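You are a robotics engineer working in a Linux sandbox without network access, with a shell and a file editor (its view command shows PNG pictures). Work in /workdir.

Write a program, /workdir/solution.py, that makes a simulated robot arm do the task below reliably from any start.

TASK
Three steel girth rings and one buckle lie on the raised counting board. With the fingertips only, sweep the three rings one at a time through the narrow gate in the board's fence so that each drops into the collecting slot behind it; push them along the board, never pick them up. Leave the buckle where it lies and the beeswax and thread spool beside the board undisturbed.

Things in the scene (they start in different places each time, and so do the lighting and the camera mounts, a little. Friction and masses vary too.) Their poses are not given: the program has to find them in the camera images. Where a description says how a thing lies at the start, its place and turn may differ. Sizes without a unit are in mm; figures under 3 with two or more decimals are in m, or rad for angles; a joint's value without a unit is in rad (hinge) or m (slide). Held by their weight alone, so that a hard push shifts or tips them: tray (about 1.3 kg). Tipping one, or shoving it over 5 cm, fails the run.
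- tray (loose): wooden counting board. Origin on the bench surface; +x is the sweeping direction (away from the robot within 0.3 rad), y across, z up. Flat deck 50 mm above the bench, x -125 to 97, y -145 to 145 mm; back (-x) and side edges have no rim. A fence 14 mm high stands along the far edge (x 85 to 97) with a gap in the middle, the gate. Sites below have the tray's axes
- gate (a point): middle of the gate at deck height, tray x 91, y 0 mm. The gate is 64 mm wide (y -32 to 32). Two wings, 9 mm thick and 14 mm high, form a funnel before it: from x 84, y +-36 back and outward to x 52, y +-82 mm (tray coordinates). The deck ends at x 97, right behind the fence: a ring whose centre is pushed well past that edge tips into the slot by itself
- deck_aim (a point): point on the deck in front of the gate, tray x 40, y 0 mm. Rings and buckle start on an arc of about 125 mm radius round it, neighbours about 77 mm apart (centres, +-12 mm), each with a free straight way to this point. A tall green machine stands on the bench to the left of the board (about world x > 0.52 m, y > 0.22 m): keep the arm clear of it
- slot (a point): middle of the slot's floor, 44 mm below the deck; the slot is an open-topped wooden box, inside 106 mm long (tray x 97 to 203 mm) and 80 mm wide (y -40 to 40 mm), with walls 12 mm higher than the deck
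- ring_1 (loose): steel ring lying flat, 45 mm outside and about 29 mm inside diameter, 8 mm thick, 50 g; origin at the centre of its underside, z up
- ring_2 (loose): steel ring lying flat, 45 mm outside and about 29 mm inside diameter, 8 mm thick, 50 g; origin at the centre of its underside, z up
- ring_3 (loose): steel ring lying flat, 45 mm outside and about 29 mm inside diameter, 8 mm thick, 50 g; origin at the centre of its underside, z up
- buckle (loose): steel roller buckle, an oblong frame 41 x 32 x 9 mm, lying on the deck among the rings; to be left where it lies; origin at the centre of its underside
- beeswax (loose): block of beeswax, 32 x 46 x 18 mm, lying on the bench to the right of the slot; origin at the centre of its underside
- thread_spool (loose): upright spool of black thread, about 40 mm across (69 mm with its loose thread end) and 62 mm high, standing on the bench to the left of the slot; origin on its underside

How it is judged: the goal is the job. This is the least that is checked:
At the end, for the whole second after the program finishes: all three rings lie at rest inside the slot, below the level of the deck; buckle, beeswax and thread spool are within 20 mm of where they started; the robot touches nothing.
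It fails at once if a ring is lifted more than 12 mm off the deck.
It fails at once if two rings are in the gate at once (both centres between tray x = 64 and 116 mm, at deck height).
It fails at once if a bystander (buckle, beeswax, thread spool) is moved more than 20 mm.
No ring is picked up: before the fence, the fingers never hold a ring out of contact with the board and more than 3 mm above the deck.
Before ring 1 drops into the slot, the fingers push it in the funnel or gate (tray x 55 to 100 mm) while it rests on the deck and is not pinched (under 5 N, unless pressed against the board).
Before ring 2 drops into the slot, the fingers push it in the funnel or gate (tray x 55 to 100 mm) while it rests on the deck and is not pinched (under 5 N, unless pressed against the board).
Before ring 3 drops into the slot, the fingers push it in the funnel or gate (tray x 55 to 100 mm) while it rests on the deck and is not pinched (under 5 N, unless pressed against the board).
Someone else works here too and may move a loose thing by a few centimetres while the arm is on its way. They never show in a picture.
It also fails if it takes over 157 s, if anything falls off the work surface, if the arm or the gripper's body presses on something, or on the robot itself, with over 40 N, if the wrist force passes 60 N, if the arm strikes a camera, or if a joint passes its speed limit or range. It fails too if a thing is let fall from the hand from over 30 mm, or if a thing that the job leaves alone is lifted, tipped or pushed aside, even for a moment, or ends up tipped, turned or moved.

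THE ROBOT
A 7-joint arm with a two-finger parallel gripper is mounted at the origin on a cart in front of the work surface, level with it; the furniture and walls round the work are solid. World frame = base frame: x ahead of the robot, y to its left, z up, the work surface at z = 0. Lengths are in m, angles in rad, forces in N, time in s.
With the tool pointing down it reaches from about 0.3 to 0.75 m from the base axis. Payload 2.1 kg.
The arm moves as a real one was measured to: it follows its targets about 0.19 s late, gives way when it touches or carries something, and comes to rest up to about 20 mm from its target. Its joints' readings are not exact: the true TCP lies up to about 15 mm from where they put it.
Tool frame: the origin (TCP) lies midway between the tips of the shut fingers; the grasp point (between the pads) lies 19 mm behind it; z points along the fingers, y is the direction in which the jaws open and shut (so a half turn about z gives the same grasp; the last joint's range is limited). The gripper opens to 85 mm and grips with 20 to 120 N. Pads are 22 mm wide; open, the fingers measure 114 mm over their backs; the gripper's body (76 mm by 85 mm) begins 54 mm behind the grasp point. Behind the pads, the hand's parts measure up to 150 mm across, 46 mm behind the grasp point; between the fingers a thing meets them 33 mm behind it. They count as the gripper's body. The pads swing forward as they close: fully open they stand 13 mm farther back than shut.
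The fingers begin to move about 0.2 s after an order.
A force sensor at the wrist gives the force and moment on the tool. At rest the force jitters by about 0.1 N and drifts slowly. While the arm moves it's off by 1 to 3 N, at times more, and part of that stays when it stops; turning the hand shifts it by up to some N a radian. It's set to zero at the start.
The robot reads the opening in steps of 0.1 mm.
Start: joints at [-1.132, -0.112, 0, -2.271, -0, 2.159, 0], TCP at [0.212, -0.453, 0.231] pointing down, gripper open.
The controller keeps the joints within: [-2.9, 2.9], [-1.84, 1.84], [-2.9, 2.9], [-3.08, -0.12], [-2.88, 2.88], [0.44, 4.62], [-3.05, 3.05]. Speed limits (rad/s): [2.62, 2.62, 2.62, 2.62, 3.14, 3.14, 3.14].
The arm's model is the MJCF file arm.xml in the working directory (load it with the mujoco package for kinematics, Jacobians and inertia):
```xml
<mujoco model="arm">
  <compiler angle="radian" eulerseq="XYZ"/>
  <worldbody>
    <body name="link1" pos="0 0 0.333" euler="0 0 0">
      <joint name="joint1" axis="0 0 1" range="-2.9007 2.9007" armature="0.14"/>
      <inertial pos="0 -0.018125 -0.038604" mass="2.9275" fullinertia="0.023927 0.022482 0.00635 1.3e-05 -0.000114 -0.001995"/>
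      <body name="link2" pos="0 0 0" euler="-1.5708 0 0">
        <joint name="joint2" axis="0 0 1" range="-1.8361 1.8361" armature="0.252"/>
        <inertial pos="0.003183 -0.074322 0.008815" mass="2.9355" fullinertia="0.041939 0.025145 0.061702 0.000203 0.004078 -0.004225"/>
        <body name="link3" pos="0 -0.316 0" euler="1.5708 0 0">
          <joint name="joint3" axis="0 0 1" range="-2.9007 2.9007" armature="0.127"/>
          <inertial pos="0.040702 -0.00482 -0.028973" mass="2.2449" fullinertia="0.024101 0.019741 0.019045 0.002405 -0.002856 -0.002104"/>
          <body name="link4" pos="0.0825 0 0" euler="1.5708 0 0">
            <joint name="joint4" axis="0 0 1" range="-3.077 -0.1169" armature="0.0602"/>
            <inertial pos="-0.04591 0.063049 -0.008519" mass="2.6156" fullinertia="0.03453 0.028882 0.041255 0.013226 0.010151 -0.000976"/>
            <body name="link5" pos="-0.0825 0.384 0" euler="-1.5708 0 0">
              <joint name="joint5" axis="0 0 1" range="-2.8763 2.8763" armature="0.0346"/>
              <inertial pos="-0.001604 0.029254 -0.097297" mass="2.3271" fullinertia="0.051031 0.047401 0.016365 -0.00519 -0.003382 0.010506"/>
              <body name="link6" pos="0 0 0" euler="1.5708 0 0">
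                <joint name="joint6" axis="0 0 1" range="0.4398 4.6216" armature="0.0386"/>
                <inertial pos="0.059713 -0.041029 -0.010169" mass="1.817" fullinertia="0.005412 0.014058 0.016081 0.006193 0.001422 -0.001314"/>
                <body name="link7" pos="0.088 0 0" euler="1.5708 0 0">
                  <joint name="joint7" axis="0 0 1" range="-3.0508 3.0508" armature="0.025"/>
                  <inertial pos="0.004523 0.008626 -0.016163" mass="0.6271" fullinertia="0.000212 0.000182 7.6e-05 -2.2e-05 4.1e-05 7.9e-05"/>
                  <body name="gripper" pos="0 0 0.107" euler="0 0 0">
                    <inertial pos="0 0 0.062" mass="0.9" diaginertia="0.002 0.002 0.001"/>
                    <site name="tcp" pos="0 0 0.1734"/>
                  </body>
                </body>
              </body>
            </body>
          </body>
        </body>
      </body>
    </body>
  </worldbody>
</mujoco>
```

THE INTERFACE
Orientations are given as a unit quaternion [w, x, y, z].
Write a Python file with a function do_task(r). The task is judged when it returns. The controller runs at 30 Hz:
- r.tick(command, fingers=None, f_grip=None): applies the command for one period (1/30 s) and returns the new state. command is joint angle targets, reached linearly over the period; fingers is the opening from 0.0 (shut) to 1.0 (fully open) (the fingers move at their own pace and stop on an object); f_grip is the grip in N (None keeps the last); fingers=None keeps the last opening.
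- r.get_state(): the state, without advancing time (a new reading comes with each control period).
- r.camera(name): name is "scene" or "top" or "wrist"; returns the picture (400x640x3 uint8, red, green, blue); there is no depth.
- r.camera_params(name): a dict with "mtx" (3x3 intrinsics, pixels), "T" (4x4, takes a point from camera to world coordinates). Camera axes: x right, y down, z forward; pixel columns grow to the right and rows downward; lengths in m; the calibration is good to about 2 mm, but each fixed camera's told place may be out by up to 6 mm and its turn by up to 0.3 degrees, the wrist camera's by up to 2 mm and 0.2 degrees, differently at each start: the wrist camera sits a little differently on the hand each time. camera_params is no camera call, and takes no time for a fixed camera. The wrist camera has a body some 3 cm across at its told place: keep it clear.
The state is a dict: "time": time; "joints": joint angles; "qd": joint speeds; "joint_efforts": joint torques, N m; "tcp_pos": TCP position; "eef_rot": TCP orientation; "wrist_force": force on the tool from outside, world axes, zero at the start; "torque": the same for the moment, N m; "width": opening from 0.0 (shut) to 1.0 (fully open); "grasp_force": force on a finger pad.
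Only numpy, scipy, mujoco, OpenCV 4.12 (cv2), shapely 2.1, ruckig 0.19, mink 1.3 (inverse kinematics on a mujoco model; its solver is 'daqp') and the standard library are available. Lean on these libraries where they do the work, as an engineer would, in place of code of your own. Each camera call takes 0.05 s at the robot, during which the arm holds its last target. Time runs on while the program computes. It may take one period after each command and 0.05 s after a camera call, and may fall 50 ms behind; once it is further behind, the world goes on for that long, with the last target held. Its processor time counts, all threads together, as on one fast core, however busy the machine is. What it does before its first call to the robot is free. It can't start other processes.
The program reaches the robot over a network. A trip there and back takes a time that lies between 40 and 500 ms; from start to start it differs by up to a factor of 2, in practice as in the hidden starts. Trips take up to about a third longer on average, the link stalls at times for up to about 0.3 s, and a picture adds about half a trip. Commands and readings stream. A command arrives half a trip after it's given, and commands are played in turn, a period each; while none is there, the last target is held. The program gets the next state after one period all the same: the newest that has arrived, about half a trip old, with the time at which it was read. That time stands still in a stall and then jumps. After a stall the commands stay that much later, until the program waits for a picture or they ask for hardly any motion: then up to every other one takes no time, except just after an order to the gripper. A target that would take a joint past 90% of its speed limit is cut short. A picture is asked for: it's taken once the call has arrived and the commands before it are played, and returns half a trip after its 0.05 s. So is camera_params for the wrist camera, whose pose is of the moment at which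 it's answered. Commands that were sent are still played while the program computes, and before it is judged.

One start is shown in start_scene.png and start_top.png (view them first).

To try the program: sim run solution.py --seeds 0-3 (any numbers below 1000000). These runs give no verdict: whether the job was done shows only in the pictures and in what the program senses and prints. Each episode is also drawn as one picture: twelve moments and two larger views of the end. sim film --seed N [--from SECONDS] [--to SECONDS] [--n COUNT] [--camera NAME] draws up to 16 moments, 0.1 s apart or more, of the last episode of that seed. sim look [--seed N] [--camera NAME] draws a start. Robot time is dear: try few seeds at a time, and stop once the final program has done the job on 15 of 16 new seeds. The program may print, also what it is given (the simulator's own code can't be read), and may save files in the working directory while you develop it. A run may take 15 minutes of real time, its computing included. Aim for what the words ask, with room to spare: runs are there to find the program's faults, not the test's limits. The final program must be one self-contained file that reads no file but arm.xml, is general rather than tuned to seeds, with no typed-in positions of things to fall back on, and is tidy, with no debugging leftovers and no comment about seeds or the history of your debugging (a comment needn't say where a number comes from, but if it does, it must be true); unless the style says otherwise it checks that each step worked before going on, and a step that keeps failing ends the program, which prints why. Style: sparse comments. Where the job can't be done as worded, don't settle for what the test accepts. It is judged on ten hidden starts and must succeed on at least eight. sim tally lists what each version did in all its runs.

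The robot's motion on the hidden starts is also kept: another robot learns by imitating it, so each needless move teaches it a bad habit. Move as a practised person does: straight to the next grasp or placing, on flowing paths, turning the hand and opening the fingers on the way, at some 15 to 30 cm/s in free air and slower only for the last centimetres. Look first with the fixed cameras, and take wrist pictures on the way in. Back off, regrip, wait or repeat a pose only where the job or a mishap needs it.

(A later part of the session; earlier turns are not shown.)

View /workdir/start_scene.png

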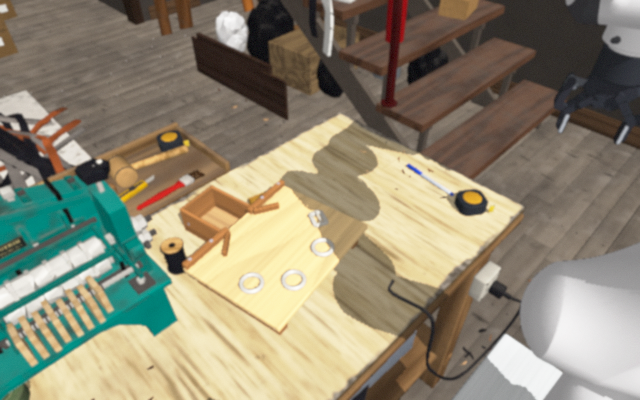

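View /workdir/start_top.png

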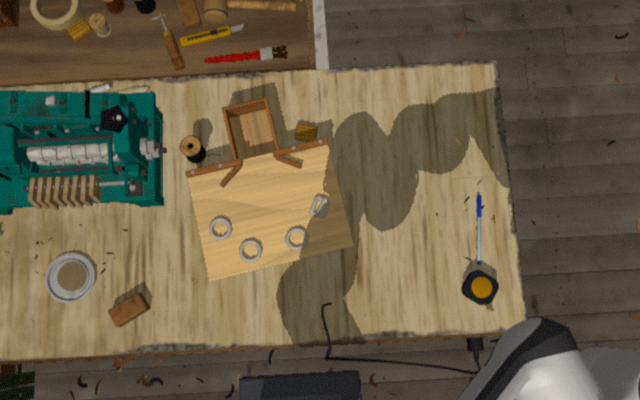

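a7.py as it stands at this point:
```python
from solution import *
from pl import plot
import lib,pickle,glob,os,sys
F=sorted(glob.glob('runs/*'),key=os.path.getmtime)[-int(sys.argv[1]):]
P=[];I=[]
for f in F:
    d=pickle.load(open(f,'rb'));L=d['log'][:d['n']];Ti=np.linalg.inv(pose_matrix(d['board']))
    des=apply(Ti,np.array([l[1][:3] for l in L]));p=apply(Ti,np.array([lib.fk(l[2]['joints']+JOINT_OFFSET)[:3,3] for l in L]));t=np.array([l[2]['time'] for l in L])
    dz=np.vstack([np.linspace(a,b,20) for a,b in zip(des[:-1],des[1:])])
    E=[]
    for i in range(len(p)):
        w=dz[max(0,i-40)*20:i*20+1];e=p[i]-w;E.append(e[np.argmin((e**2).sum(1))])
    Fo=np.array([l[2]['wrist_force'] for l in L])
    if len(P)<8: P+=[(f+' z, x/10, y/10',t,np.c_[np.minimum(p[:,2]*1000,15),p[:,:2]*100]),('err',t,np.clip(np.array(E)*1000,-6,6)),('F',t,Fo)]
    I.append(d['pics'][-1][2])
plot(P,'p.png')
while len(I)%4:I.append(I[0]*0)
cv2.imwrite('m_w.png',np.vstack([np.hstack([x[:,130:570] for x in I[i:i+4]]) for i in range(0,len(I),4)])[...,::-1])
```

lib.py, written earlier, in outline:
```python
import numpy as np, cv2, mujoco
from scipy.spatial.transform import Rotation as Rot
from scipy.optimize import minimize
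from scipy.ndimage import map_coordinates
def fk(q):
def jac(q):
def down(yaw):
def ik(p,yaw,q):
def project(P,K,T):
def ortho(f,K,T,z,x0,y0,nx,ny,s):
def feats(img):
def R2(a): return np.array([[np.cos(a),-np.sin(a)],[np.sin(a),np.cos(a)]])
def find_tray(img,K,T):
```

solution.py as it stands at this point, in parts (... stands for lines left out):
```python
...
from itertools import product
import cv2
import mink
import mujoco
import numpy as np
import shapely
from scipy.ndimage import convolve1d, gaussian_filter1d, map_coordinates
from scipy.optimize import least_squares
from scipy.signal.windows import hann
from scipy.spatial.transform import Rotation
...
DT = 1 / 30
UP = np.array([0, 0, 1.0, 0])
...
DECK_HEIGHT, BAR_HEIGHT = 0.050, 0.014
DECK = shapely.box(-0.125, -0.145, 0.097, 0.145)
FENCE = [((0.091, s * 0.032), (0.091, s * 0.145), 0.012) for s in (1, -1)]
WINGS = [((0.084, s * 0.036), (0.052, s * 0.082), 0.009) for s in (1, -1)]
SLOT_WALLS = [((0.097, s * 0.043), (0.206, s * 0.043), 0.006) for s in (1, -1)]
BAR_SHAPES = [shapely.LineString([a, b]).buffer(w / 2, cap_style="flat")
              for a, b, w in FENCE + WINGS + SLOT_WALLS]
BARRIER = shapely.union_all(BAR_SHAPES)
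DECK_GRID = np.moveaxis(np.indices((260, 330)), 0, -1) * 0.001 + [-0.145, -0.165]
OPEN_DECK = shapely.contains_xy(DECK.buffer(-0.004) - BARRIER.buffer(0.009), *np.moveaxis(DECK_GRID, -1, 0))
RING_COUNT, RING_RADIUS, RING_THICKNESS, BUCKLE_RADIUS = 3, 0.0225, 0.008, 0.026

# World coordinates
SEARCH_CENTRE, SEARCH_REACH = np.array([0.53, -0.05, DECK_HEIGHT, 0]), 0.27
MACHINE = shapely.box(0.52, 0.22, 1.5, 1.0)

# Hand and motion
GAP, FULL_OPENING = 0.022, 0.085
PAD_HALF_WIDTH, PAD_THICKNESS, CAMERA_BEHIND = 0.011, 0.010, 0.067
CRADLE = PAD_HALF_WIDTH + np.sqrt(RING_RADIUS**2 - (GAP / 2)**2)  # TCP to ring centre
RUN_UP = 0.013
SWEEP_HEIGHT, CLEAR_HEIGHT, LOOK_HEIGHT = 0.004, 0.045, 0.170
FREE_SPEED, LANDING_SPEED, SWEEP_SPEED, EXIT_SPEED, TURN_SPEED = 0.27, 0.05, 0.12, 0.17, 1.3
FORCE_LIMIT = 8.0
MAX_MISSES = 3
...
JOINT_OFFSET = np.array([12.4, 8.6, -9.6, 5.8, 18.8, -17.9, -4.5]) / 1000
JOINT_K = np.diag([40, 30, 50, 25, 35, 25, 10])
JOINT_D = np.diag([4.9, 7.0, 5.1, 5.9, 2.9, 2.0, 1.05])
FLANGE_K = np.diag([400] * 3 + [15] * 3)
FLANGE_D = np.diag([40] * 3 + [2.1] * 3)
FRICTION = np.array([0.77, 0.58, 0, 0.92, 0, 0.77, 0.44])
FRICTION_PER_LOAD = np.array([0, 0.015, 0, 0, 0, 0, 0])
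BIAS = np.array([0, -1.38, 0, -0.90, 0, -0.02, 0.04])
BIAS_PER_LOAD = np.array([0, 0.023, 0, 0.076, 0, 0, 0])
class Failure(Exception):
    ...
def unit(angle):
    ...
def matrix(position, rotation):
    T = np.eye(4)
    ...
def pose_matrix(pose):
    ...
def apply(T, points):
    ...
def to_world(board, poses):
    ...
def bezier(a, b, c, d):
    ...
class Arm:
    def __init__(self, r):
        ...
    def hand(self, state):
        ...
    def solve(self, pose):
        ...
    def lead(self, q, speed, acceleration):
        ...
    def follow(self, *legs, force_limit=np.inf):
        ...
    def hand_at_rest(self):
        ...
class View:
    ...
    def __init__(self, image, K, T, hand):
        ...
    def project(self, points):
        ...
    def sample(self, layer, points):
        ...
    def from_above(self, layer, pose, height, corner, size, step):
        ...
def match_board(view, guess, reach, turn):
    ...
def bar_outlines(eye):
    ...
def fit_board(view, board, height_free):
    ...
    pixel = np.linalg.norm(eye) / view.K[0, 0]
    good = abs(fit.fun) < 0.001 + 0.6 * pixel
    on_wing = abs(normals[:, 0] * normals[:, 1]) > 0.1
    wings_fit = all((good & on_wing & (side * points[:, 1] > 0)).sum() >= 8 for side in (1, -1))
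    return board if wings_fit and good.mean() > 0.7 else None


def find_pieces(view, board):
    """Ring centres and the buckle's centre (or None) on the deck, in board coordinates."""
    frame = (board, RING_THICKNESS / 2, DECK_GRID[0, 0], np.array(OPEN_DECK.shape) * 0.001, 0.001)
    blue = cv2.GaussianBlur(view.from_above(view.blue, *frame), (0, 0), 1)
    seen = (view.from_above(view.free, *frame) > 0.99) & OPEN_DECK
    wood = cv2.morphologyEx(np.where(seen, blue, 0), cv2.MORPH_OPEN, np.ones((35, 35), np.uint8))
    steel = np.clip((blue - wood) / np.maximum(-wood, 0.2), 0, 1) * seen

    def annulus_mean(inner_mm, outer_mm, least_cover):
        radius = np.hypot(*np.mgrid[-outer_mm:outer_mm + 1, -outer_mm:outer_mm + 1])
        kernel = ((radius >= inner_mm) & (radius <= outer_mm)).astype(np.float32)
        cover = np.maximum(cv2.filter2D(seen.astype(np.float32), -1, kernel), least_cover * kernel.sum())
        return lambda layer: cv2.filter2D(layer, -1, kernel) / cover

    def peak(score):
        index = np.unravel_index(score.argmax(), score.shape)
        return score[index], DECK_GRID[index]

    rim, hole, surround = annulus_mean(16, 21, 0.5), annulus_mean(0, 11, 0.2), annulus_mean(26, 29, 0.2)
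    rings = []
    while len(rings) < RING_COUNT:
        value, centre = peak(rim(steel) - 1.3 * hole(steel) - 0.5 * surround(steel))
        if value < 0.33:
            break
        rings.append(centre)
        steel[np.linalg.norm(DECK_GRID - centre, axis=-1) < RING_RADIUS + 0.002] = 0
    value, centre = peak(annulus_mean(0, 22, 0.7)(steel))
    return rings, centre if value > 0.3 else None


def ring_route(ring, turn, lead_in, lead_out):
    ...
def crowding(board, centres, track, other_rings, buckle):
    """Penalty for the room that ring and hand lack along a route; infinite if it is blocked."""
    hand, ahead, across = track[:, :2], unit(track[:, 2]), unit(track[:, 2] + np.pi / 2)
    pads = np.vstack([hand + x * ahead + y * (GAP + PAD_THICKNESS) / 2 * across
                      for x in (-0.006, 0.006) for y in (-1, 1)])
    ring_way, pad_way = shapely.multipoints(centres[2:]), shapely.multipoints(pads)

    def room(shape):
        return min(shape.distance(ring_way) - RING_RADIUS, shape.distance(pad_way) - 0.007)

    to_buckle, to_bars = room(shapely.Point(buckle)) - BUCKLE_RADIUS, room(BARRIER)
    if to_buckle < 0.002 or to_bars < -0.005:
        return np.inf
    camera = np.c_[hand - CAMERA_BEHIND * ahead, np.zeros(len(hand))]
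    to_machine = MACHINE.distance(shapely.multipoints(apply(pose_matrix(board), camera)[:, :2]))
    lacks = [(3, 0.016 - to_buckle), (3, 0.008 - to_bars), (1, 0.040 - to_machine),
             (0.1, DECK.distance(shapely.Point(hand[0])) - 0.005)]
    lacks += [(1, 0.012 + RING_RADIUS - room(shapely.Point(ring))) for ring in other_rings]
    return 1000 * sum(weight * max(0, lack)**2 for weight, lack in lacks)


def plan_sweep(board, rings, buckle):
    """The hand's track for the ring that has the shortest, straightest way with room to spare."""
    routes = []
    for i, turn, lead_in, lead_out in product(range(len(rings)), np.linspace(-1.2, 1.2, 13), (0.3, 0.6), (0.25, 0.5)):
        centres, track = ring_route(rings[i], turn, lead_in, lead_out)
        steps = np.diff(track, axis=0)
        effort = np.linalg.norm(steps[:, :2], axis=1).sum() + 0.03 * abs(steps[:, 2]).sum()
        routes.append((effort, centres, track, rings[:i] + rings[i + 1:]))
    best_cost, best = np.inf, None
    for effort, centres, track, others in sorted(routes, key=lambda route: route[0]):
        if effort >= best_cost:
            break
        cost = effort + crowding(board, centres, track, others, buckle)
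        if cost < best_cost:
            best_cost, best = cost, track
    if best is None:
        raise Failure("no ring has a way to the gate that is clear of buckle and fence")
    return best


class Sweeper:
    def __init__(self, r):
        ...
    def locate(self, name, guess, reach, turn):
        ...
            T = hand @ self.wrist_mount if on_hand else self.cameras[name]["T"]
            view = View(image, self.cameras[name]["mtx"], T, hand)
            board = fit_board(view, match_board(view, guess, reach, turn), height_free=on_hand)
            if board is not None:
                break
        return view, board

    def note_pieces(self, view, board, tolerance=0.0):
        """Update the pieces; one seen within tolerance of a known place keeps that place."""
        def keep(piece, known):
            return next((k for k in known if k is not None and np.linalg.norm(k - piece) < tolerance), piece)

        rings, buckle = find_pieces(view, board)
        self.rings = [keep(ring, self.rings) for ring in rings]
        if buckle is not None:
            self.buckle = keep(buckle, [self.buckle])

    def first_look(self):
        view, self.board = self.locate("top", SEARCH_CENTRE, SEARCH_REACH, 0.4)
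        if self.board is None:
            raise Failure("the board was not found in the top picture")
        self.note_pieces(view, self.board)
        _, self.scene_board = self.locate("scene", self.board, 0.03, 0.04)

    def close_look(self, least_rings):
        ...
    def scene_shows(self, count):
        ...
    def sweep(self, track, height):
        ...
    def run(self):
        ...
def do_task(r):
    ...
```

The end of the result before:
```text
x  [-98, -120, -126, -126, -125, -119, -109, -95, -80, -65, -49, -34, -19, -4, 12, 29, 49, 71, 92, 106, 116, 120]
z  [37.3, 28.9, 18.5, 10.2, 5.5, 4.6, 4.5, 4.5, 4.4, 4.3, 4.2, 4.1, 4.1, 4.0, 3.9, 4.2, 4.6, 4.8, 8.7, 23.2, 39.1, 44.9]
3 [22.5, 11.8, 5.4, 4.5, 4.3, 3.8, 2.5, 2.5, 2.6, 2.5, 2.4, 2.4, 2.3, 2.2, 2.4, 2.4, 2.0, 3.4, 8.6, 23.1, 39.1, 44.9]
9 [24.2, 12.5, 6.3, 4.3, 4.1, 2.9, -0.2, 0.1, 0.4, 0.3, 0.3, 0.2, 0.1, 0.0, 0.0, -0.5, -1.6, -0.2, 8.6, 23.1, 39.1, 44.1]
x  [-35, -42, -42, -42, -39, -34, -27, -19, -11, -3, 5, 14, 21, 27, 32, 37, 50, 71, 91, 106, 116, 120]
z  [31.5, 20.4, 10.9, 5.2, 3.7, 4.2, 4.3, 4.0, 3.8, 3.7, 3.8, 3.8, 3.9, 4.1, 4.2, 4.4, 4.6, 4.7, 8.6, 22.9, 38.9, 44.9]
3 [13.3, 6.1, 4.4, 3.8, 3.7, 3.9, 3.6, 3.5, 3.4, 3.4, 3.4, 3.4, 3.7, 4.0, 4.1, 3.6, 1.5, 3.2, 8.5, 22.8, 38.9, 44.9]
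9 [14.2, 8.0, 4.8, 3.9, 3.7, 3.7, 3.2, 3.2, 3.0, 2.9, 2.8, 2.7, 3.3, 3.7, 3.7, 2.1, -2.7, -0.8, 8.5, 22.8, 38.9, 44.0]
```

```bash
cd /workdir; python - <<'E'
import pickle,glob,numpy as np
o=[]
for f in glob.glob('runs/*'):
    d=pickle.load(open(f,'rb'));k=sorted({p[1] for p in d['pics']})
    F=np.array([l[2]['wrist_force'] for l in d['log']])
    o.append(max(np.linalg.norm(F[a:b]-F[a],axis=1).max() for a,b in zip(k[1:-1],k[2:])))
print(np.round(sorted(o),1))
E
cat > inj.py <<'E'

_ps=plan_sweep; _cnt=[0]
def plan_sweep(board,rings,buckle):
    t=_ps(board,rings,buckle); _cnt[0]+=1
    if _cnt[0]==1:
        k=int(board[0]*1000)%3; a=t[0,2]
        off=[0.028*unit(a+np.pi/2*np.sign(-(unit(a+np.pi/2)@(buckle-t[0,:2])))),0.03*unit(a),0.018*unit(a+0.9)][k]
        i=int(np.argmin([np.linalg.norm(p-t[1,:2]-CRADLE*unit(a)) for p in rings])); print('inject',k,rings[i],off)
        t=_ps(board,[rings[i]+off],buckle)
    return t
E
cat solution.py wrap.py inj.py > test.py; sim run test.py --seeds 18-21; python a7.py 4
```

View /workdir/m_w.png

```text
[ 2.3  2.4  2.5  2.5  2.7  2.7  2.7  2.8  2.8  2.8  2.9  3.   3.1  3.1
  3.6  3.8  4.2 10.1]
seed 18: ran (23.68 s, 0.42 s of it while the program computed)
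  peaks (forces smoothed over 0.04 s; joint_speed as a share of its limit): {'wrist_N': 2.04, 'joint_speed': 0.51}
  printed:
    top 1.1 [ 537.5  -32.5   50.  -252.1] [ -43. -100.  -74.  -34.  -19.   91.] [-79.  34.]
    wrist 5.0 [ 537.8  -40.8   51.3 -252.5] [ -43. -100.  -74.  -34.  -18.   91.] [-79.  35.]
    inject 0 [-0.074 -0.034] [ 0.00804002 -0.02682085]
    scene 9.6 [ 532.6  -36.5   50.  -259.6] [ -43. -100.  -52.   -9.  -18.   91.] [-79.  35.]
    wrist 11.4 [ 537.8  -40.6   51.2 -252. ] [ -43. -100.  -54.   -8.  -18.   91.] [-79.  35.]
    Sweeping again: the ring stayed on the deck.
    scene 16.1 [ 532.5  -36.7   50.  -258.7] [ -43. -100.  -54.   -8.] [-79.  35.]
    scene 20.7 [ 532.8  -36.6   50.  -262.9] [-54.  -8.] [-79.  35.]
    Stopped: no ring has a way to the gate that is clear of buckle and fence.
seed 19: ran (22.77 s, 0.27 s of it while the program computed)
  peaks (forces smoothed over 0.04 s; joint_speed as a share of its limit): {'wrist_N': 2.97, 'joint_speed': 0.53}
  printed:
    top 1.2 [ 566.5  -24.4   50.  -263.7] [ -26. -106.  -63.  -34.  -31.  100.] [-82.  43.]
    wrist 5.4 [ 563.3  -36.2   49.9 -267.3] [ -26. -106.  -63.  -33.  -30.  100.] [-81.  45.]
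    inject 2 [-0.063 -0.033] [0.00633747 0.01684745]
    scene 9.8 [ 559.7  -29.7   50.  -255.1] [ -26. -106.  -30.  100.] [-81.  45.]
    scene 14.6 [ 559.8  -29.7   50.  -255.6] [ -26. -106.] [-81.  45.]
    scene 19.7 [ 559.6  -29.8   50.  -254.2] [] [-81.  45.]
    All three rings have left the deck through the gate.
seed 20: ran (28.38 s, 0.37 s of it while the program computed)
  peaks (forces smoothed over 0.04 s; joint_speed as a share of its limit): {'wrist_N': 10.38, 'joint_speed': 0.54}
  printed:
    top 1.2 [ 522.6 -130.4   50.    14.7] [  -8. -104.  -92.  -65.  -84.   34.] [-35.  96.]
    wrist 5.2 [ 523.  -127.6   50.9   14.2] [  -7. -104.  -91.  -65.  -83.   34.] [-34.  96.]
    inject 1 [-0.083  0.034] [ 0.0289025  -0.00804024]
    scene 9.8 [ 524.5 -131.2   50.     2.9] [  -7. -104.  -91.  -65.   79.    0.] [-34.  96.]
    wrist 11.7 [ 523.  -127.4   50.8   14.5] [  -7. -104.  -91.  -65.   80.    1.] [-34.  96.]
    Sweeping again: the ring stayed on the deck.
    scene 15.0 [ 524.8 -131.6   50.     4.3] [  -7. -104.  -91.  -65.] [-34.  96.]
    scene 20.0 [ 524.7 -131.6   50.     3.9] [-91. -65.] [-34.  96.]
    scene 25.2 [ 524.6 -131.6   50.     2.4] [] [-34.  96.]
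    All three rings have left the deck through the gate.
seed 21: ran (23.07 s, 0.31 s of it while the program computed)
  peaks (forces smoothed over 0.04 s; joint_speed as a share of its limit): {'wrist_N': 2.35, 'joint_speed': 0.53}
  printed:
    top 1.3 [ 515.4  -47.2   50.  -249.2] [ -11. -108.  -74.  -43.  -74.   45.] [-32. 107.]
    wrist 5.3 [ 509.1  -55.2   50.3 -247.1] [ -11. -108.  -74.  -43.  -73.   46.] [-31. 107.]
    inject 2 [-0.074 -0.043] [0.00546119 0.01715154]
    scene 9.8 [ 516.2  -57.3   50.  -246.1] [ -11. -108.  -73.   46.] [-31. 107.]
    scene 14.9 [ 516.2  -57.1   50.  -244.5] [ -11. -108.] [-31. 107.]
    scene 19.8 [ 516.1  -57.1   50.  -244.6] [] [-31. 107.]
    All three rings have left the deck through the gate.
seed 18 drawn, picture: /workdir/pics/film_41_18.png
seed 19 drawn, picture: /workdir/pics/film_41_19.png
seed 20 drawn, picture: /workdir/pics/film_41_20.png
seed 21 drawn, picture: /workdir/pics/film_41_21.png
4 run
```

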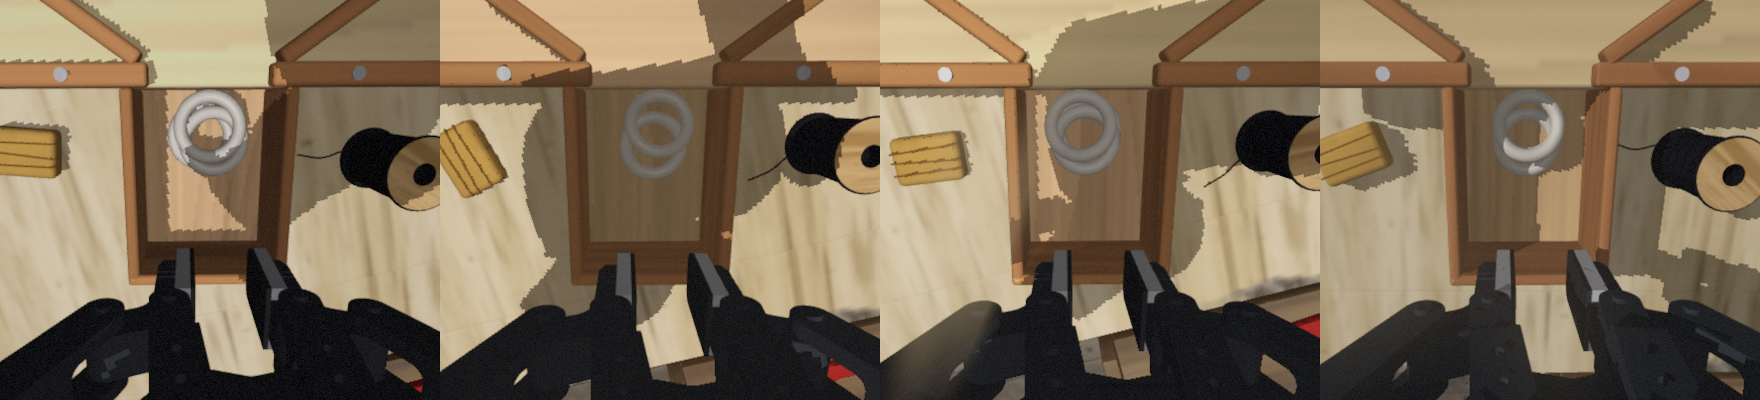

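```bash
cd /workdir; cp solution.py old.py; python - <<'E'
s=open('solution.py').read()
s=s.replace("RING_COUNT, RING_RADIUS, RING_THICKNESS, BUCKLE_RADIUS = 3, 0.0225, 0.008, 0.026","RING_COUNT, RING_RADIUS, RING_THICKNESS = 3, 0.0225, 0.008\nBUCKLE_HALF_SIZE = np.array([0.0205, 0.016])")
s=s.replace('''def find_pieces(view, board):
    """Ring centres and the buckle's centre (or None)''','''def buckle_outline(centre, angle):
    along, across = BUCKLE_HALF_SIZE[:, None] * unit(angle + np.array([0, np.pi / 2]))
    return shapely.Polygon([centre + i * along + j * across for i, j in ((1, 1), (-1, 1), (-1, -1), (1, -1))])


def find_pieces(view, board):
    """Ring centres and the buckle's outline (or None)''')
s=s.replace('''    return rings, centre if value > 0.3 else None
''','''    if value < 0.3:
        return rings, None
    near = (np.linalg.norm(DECK_GRID - centre, axis=-1) < 0.030) & seen
    points, weights = DECK_GRID[near], steel[near]
    centre = np.average(points, axis=0, weights=weights)
    outlines = [buckle_outline(centre, angle) for angle in np.arange(0, np.pi, 0.13)]
    return rings, max(outlines, key=lambda outline: weights @ shapely.contains_xy(outline, *points.T))
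''')
a=s.index("    ring_way, pad_way =");b=s.index("    camera = np.c_")
s=s[:a]+'''    ring_way, pad_way = shapely.multipoints(centres), shapely.multipoints(pads)

    def room(shape):
        # A ring that already lies close to a thing is free as long as it gets no closer
        closest = shape.distance(ring_way)
        closing = closest < shape.distance(shapely.Point(centres[0])) - 0.0005
        return min(closest - RING_RADIUS if closing else np.inf, shape.distance(pad_way) - 0.007)

    to_buckle, to_bars = room(buckle), room(BARRIER)
    if to_buckle < 0.003 or to_bars < -0.005:
        return np.inf
'''+s[b:]
s=s.replace("lacks = [(3, 0.016 - to_buckle)","lacks = [(3, 0.018 - to_buckle)")
s=s.replace("(1, 0.012 + RING_RADIUS - room(shapely.Point(ring)))","(1, 0.012 - room(shapely.Point(ring).buffer(RING_RADIUS, quad_segs=4)))")
a=s.index("    def note_pieces");b=s.index("    def first_look")
s=s[:a]+'''    def note_pieces(self, view, board, tolerance=0.0):
        """Update the pieces; one seen within tolerance of a known place keeps that place."""
        rings, buckle = find_pieces(view, board)
        self.rings = [next((known for known in self.rings if np.linalg.norm(known - ring) < tolerance), ring)
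                      for ring in rings]
        if buckle and not (self.buckle and self.buckle.centroid.distance(buckle.centroid) < tolerance):
            self.buckle = buckle

'''+s[b:]
open('solution.py','w').write(s)
E
cat > t5.py <<'E'
from solution import *
import pickle,glob,time,os
I=[]
for f in sorted(glob.glob('runs/*'),key=os.path.getmtime)[-10:]:
    d=pickle.load(open(f,'rb'));import lib
    for (n,k,im,s),b in [(d['pics'][0],d['ev'][0][2]),(d['pics'][2],d['ev'][1][2]),(d['pics'][3],d['ev'][2][2])]:
        h=lib.fk(s['joints']+JOINT_OFFSET);v=View(im,d['cams'][n]['mtx'],h@d['mount'] if n=='wrist' else d['cams'][n]['T'],h)
        R,B=find_pieces(v,b);c=np.array(B.centroid.coords[0]);o=v.from_above(im,b,.004,c-.04,(.08,.08),.0005).copy()
        cv2.polylines(o,[((shapely.get_coordinates(B)-c+.04)[:,::-1]/.0005).round().astype('i4')],True,(255,0,0),1);I.append(o)
cv2.imwrite('p.png',np.hstack([np.vstack(I[i:i+3]) for i in range(0,30,3)])[...,::-1])
rng=np.random.default_rng(0);L=[pickle.load(open(f,'rb'))['ev'][0] for f in glob.glob('runs/*')]
for move in (0,1):
  bad=0;T=[];G=[]
  for it in range(len(L) if not move else 200):
    _,_,b,R,B=L[it%len(L)]
    while True:
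        P=np.array(list(R)+[B]);P[rng.integers(4)]+=move*rng.uniform(.02,.04)*unit(rng.uniform(0,7));S=buckle_outline(P[3],rng.uniform(0,3.2))
        sh=[shapely.Point(p).buffer(.0225) for p in P[:3]]+[S,BARRIER]
        if all(DECK.buffer(-.012).contains(shapely.Point(p)) for p in P) and min(sh[i].distance(sh[j]) for i in range(5) for j in range(i))>.002:break
    R=list(P[:3])
    try:
        while R:
            t=time.time();tr=plan_sweep(b,R,S);T.append(time.time()-t);c=tr[1:,:2]+CRADLE*unit(tr[1:,2]);R.pop(int(np.argmin([np.linalg.norm(p-c[0]) for p in R])))
            G.append([S.distance(shapely.multipoints(c))-.0225,abs(tr[:,2]).max()])
    except Failure: bad+=1;print(np.round(np.array(R)*1000),np.round(P[3]*1000))
  print(move,'bad',bad,'t',np.mean(T),np.max(T),np.percentile(G,[0,5,50,100],axis=0).round(3).T)
print(plan_sweep(np.array([.53,0,.05,0]),[np.array([-.054,-.008])],buckle_outline(np.array([-.079,.035]),.3))[0])
E
python t5.py
```

View /workdir/p.png

```text
0 bad 0 t 0.026717716997320003 0.05695319175720215 [[0.018 0.023 0.061 0.096]
 [0.19  0.219 0.471 2.111]]
[[-49.  64.]] [-32. 107.]
1 bad 1 t 0.030982134537227167 0.14026880264282227 [[2.00e-03 1.70e-02 5.70e-02 1.20e-01]
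 [5.00e-03 2.05e-01 5.93e-01 2.44e+00]]
[-0.0959731  -0.01990136  0.27629503]
```

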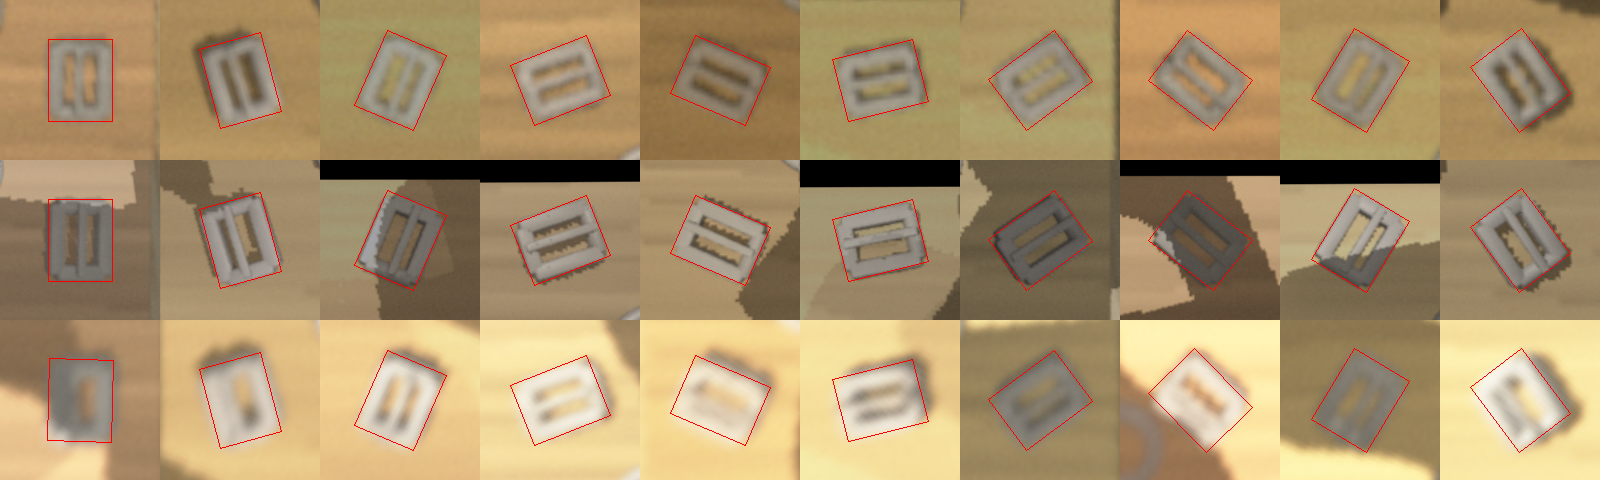

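```bash
cd /workdir; cat > t6.py <<'E'
from solution import *
import pickle,glob
rng=np.random.default_rng(0);L=[pickle.load(open(f,'rb'))['ev'][0] for f in sorted(glob.glob('runs/*'))];I=[]
for _,_,b,R,B in L[:21]:
    im=np.full((330,280,3),255,'u1');px=lambda p:np.round((np.array([.165,.16])-np.array(p)[...,::-1])*[850,1000]).astype('i4')
    S=buckle_outline(B,rng.uniform(0,3));R=list(R);n=0
    for sh in BAR_SHAPES+[DECK,S]+[shapely.Point(p).buffer(.0225) for p in R]: cv2.polylines(im,[px(shapely.get_coordinates(sh))],True,(0,0,0))
    while R:
        tr=plan_sweep(b,R,S);c=tr[1:,:2]+CRADLE*unit(tr[1:,2]);R.pop(int(np.argmin([np.linalg.norm(p-c[0]) for p in R])))
        col=[(0,0,255),(0,160,0),(255,0,0)][n];cv2.polylines(im,[px(c)],False,col,2);cv2.polylines(im,[px(tr[:,:2])],False,col,1);cv2.putText(im,f"{tr[0,2]:.1f}",(5+50*n,15),0,.5,col);n+=1
    cv2.putText(im,str(np.round(b[[0,1,3]],2)),(5,320),0,.5,(0,0,0));I.append(im)
cv2.imwrite('p.png',np.vstack([np.hstack(I[i:i+7]) for i in (0,7,14)]))
E
python t6.py
```

View /workdir/p.png

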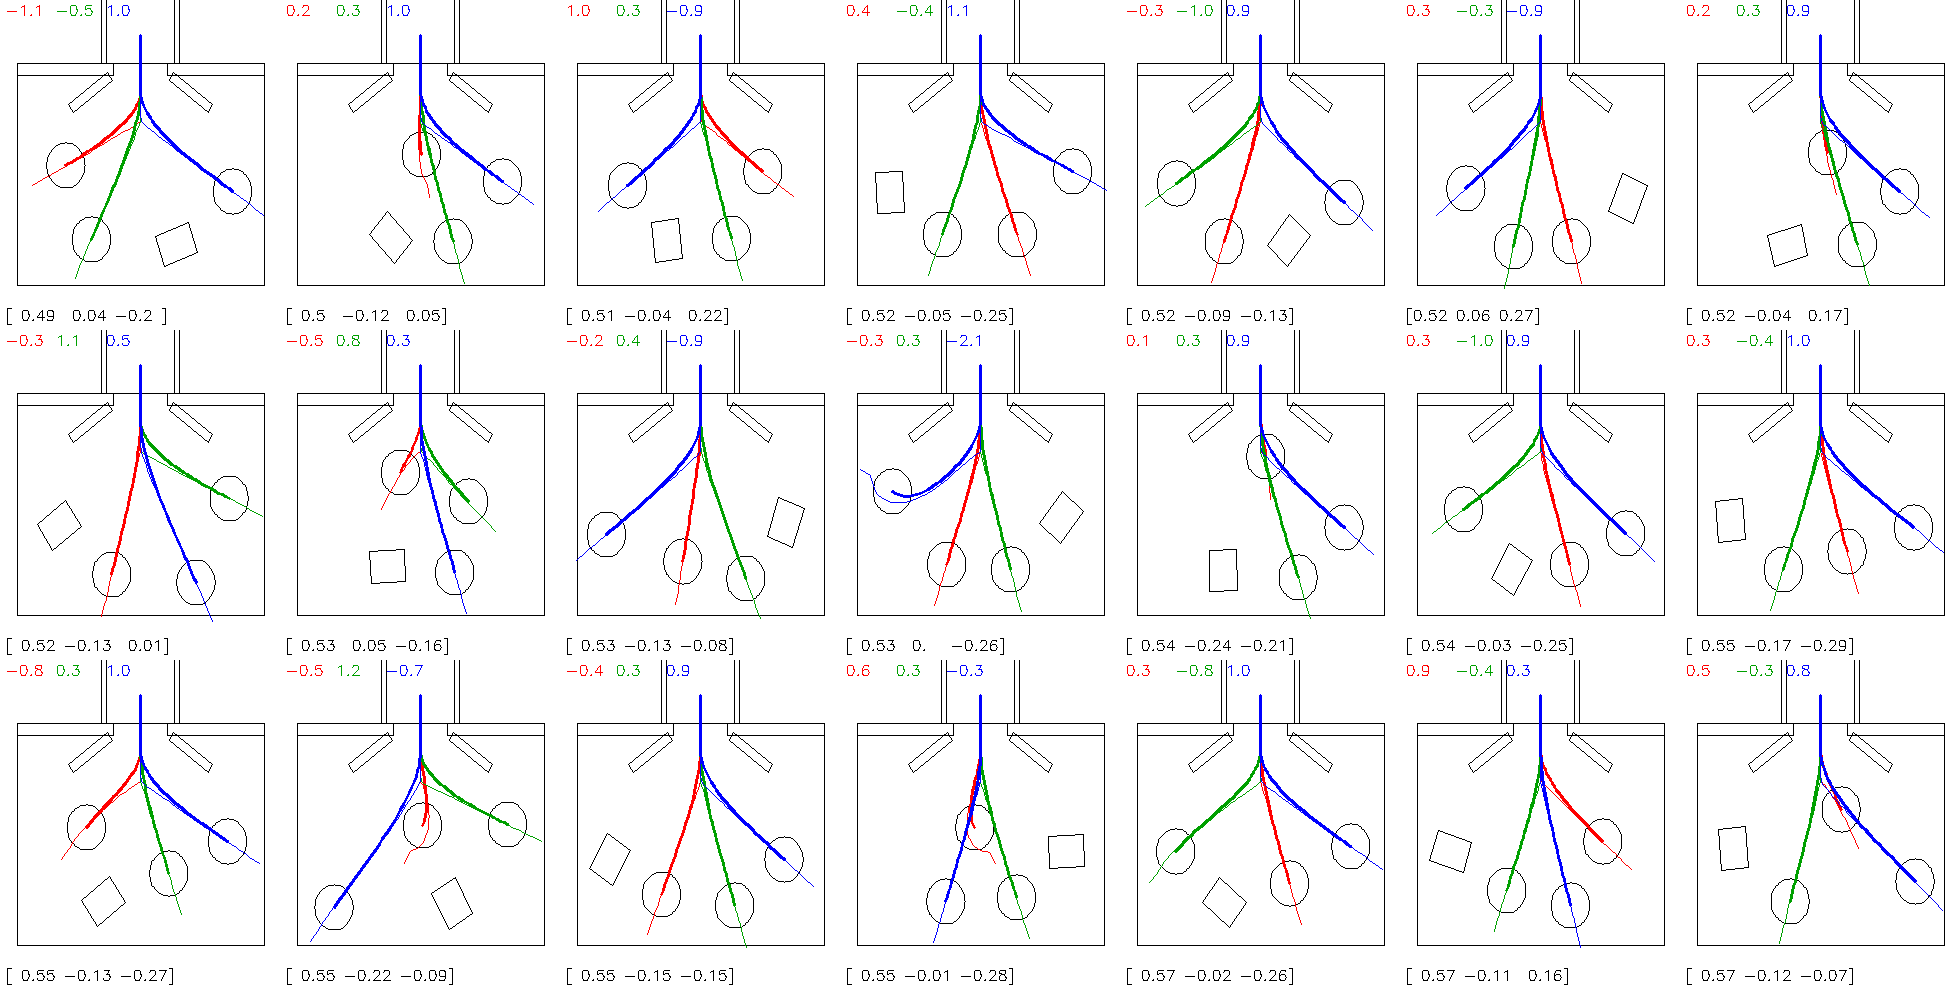

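```bash
cd /workdir; cat > t7.py <<'E'
from solution import *
import pickle
d=pickle.load(open('runs/b530_54.pkl','rb'));I=[]
for (n,k,im,s),box in zip(d['pics'][:2],((60,60,230,240),(20,150,230,372))):
    v=View(im,d['cams'][n]['mtx'],d['cams'][n]['T'],np.eye(4));x0,y0,x1,y1=box;sc=800/(y1-y0)
    o=cv2.resize(im[y0:y1,x0:x1],None,fx=sc,fy=sc,interpolation=cv2.INTER_CUBIC)
    for z,c in ((0,(255,255,255)),(.1,(255,255,0)),(.18,(255,0,0))):
        P=np.array([[.52,.45,z],[.52,.22,z],[.8,.22,z]]);cv2.polylines(o,[((v.project(P)-[x0,y0]+.5)*sc).astype('i4')],False,c,1)
    I.append(o[:800])
cv2.imwrite('p.png',np.hstack(I)[...,::-1])
E
python t7.py
```

View /workdir/p.png

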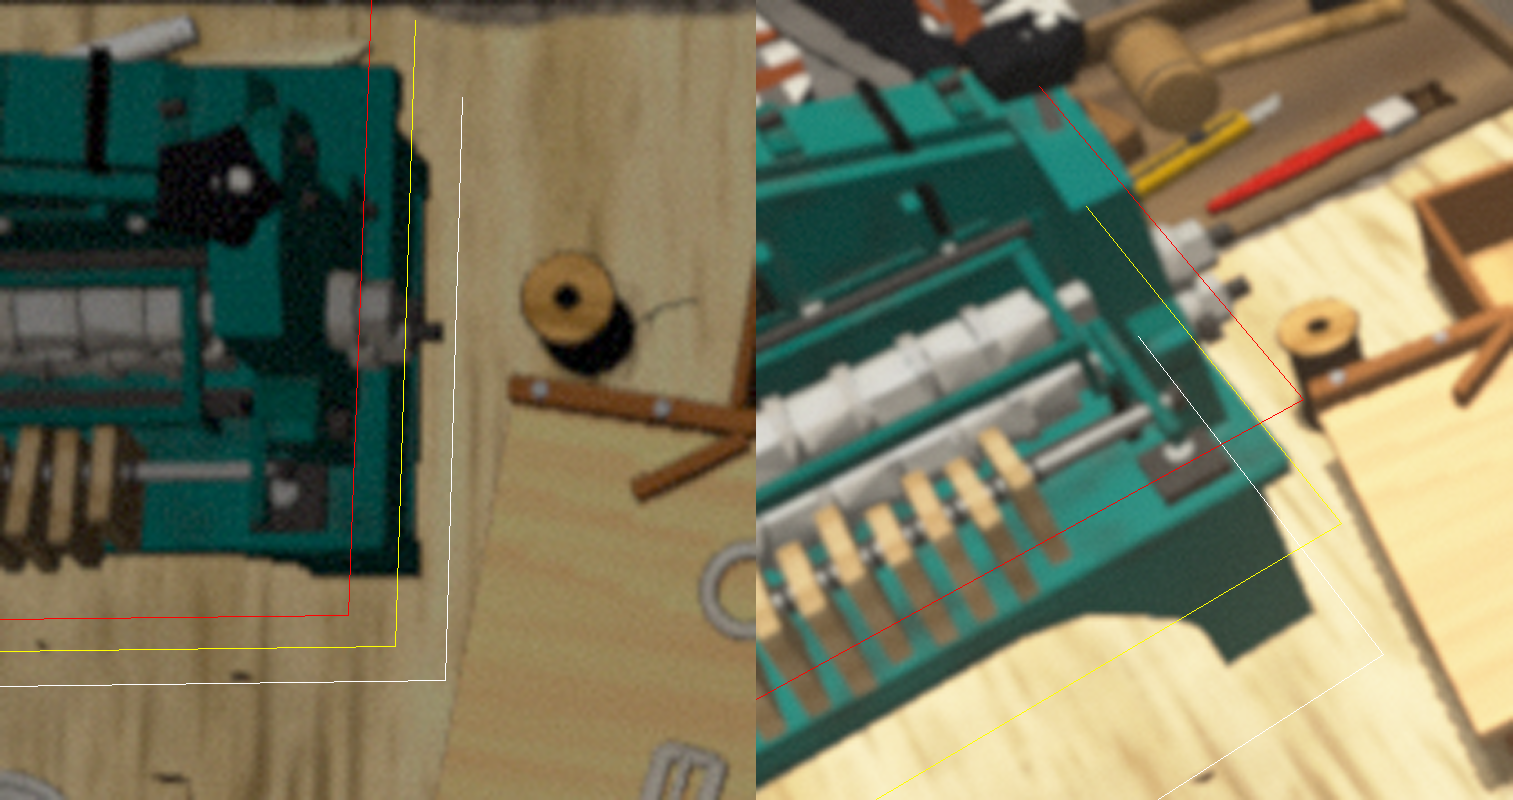

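```bash
cd /workdir; python - <<'E'
s=open('solution.py').read()
s=s.replace("MACHINE = shapely.box(0.52, 0.22, 1.5, 1.0)","MACHINE_DEPTH = 0.04  # measuring to a shrunken keep-out zone also grades how deep a point is in it\nMACHINE_CORE = shapely.box(0.52, 0.22, 1.5, 1.0).buffer(-MACHINE_DEPTH)")
a=s.index("    camera = np.c_");b=s.index("    lacks +=")
s=s[:a]+'''    bulges = np.vstack([hand - CAMERA_BEHIND * ahead, hand + KNUCKLE_OUT * across, hand - KNUCKLE_OUT * across])
    bulges = apply(pose_matrix(board), np.c_[bulges, np.zeros(len(bulges))])[:, :2]
    to_machine = MACHINE_CORE.distance(shapely.multipoints(bulges)) - MACHINE_DEPTH
    lacks = [(3, 0.018 - to_buckle), (3, 0.008 - to_bars), (0.5, 0.015 - to_machine),
             (0.1, DECK.distance(shapely.Point(hand[0])) - 0.005)]
'''+s[b:]
s=s.replace("PAD_HALF_WIDTH, PAD_THICKNESS, CAMERA_BEHIND = 0.011, 0.010, 0.067","PAD_HALF_WIDTH, PAD_THICKNESS, KNUCKLE_OUT, CAMERA_BEHIND = 0.011, 0.010, 0.055, 0.067")
s=s.replace('''        routes.append((effort, centres, track, rings[:i] + rings[i + 1:]))''','''        if abs(track[:, 2]).max() < 1.8:
            routes.append((effort, centres, track, rings[:i] + rings[i + 1:]))''')
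s=s.replace("""    for i, turn, lead_in, lead_out in product(range(len(rings)), np.linspace(-1.2, 1.2, 13), (0.3, 0.6), (0.25, 0.5)):
        centres, track = ring_route(rings[i], turn, lead_in, lead_out)""","""    for i, *shape in product(range(len(rings)), np.linspace(-1.2, 1.2, 13), (0.3, 0.6), (0.25, 0.5)):
        centres, track = ring_route(rings[i], *shape)""")
open('solution.py','w').write(s)
E
sed -i 's/\[-10:\]/[-10:]/' t5.py; python t5.py; sim run solution.py --seeds 100-107
```

```text
0 bad 0 t 0.03519497495709044 0.07245779037475586 [[0.018 0.023 0.061 0.096]
 [0.19  0.219 0.471 1.165]]
[[-49.  64.]] [-32. 107.]
[[ 36. 102.]] [-27. -95.]
1 bad 2 t 0.05699612344786475 0.29195189476013184 [[0.002 0.017 0.057 0.12 ]
 [0.005 0.205 0.593 1.758]]
[-0.0959731  -0.01990136  0.27629503]
seed 100: ran (20.5 s, 0.26 s of it while the program computed)
  peaks (forces smoothed over 0.04 s; joint_speed as a share of its limit): {'wrist_N': 2.04, 'joint_speed': 0.5}
  printed:
    All three rings have left the deck through the gate.
seed 101: ran (20.32 s, 0.33 s of it while the program computed)
  peaks (forces smoothed over 0.04 s; joint_speed as a share of its limit): {'wrist_N': 1.96, 'joint_speed': 0.43}
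  printed:
    All three rings have left the deck through the gate.
seed 102: ran (21.54 s, 0.28 s of it while the program computed)
  peaks (forces smoothed over 0.04 s; joint_speed as a share of its limit): {'wrist_N': 2.01, 'joint_speed': 0.52}
  printed:
    All three rings have left the deck through the gate.
seed 103: ran (20.41 s, 0.36 s of it while the program computed)
  peaks (forces smoothed over 0.04 s; joint_speed as a share of its limit): {'wrist_N': 1.94, 'joint_speed': 0.49}
  printed:
    All three rings have left the deck through the gate.
seed 104: ran (20.75 s, 0.38 s of it while the program computed)
  peaks (forces smoothed over 0.04 s; joint_speed as a share of its limit): {'wrist_N': 1.99, 'joint_speed': 0.52}
  printed:
    All three rings have left the deck through the gate.
seed 105: ran (21.19 s, 0.28 s of it while the program computed)
  peaks (forces smoothed over 0.04 s; joint_speed as a share of its limit): {'wrist_N': 1.96, 'joint_speed': 0.54}
  printed:
    All three rings have left the deck through the gate.
seed 106: ran (19.42 s, 0.36 s of it while the program computed)
  peaks (forces smoothed over 0.04 s; joint_speed as a share of its limit): {'wrist_N': 2.0, 'joint_speed': 0.5}
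  printed:
    All three rings have left the deck through the gate.
seed 107: ran (21.27 s, 0.3 s of it while the program computed)
  peaks (forces smoothed over 0.04 s; joint_speed as a share of its limit): {'wrist_N': 1.96, 'joint_speed': 0.5}
  printed:
    All three rings have left the deck through the gate.
seed 100 drawn, picture: /workdir/pics/film_49_100.png
seed 101 drawn, picture: /workdir/pics/film_49_101.png
seed 102 drawn, picture: /workdir/pics/film_49_102.png
seed 103 drawn, picture: /workdir/pics/film_49_103.png
seed 104 drawn, picture: /workdir/pics/film_49_104.png
seed 105 drawn, picture: /workdir/pics/film_49_105.png
seed 106 drawn, picture: /workdir/pics/film_49_106.png
seed 107 drawn, picture: /workdir/pics/film_49_107.png
8 run
```

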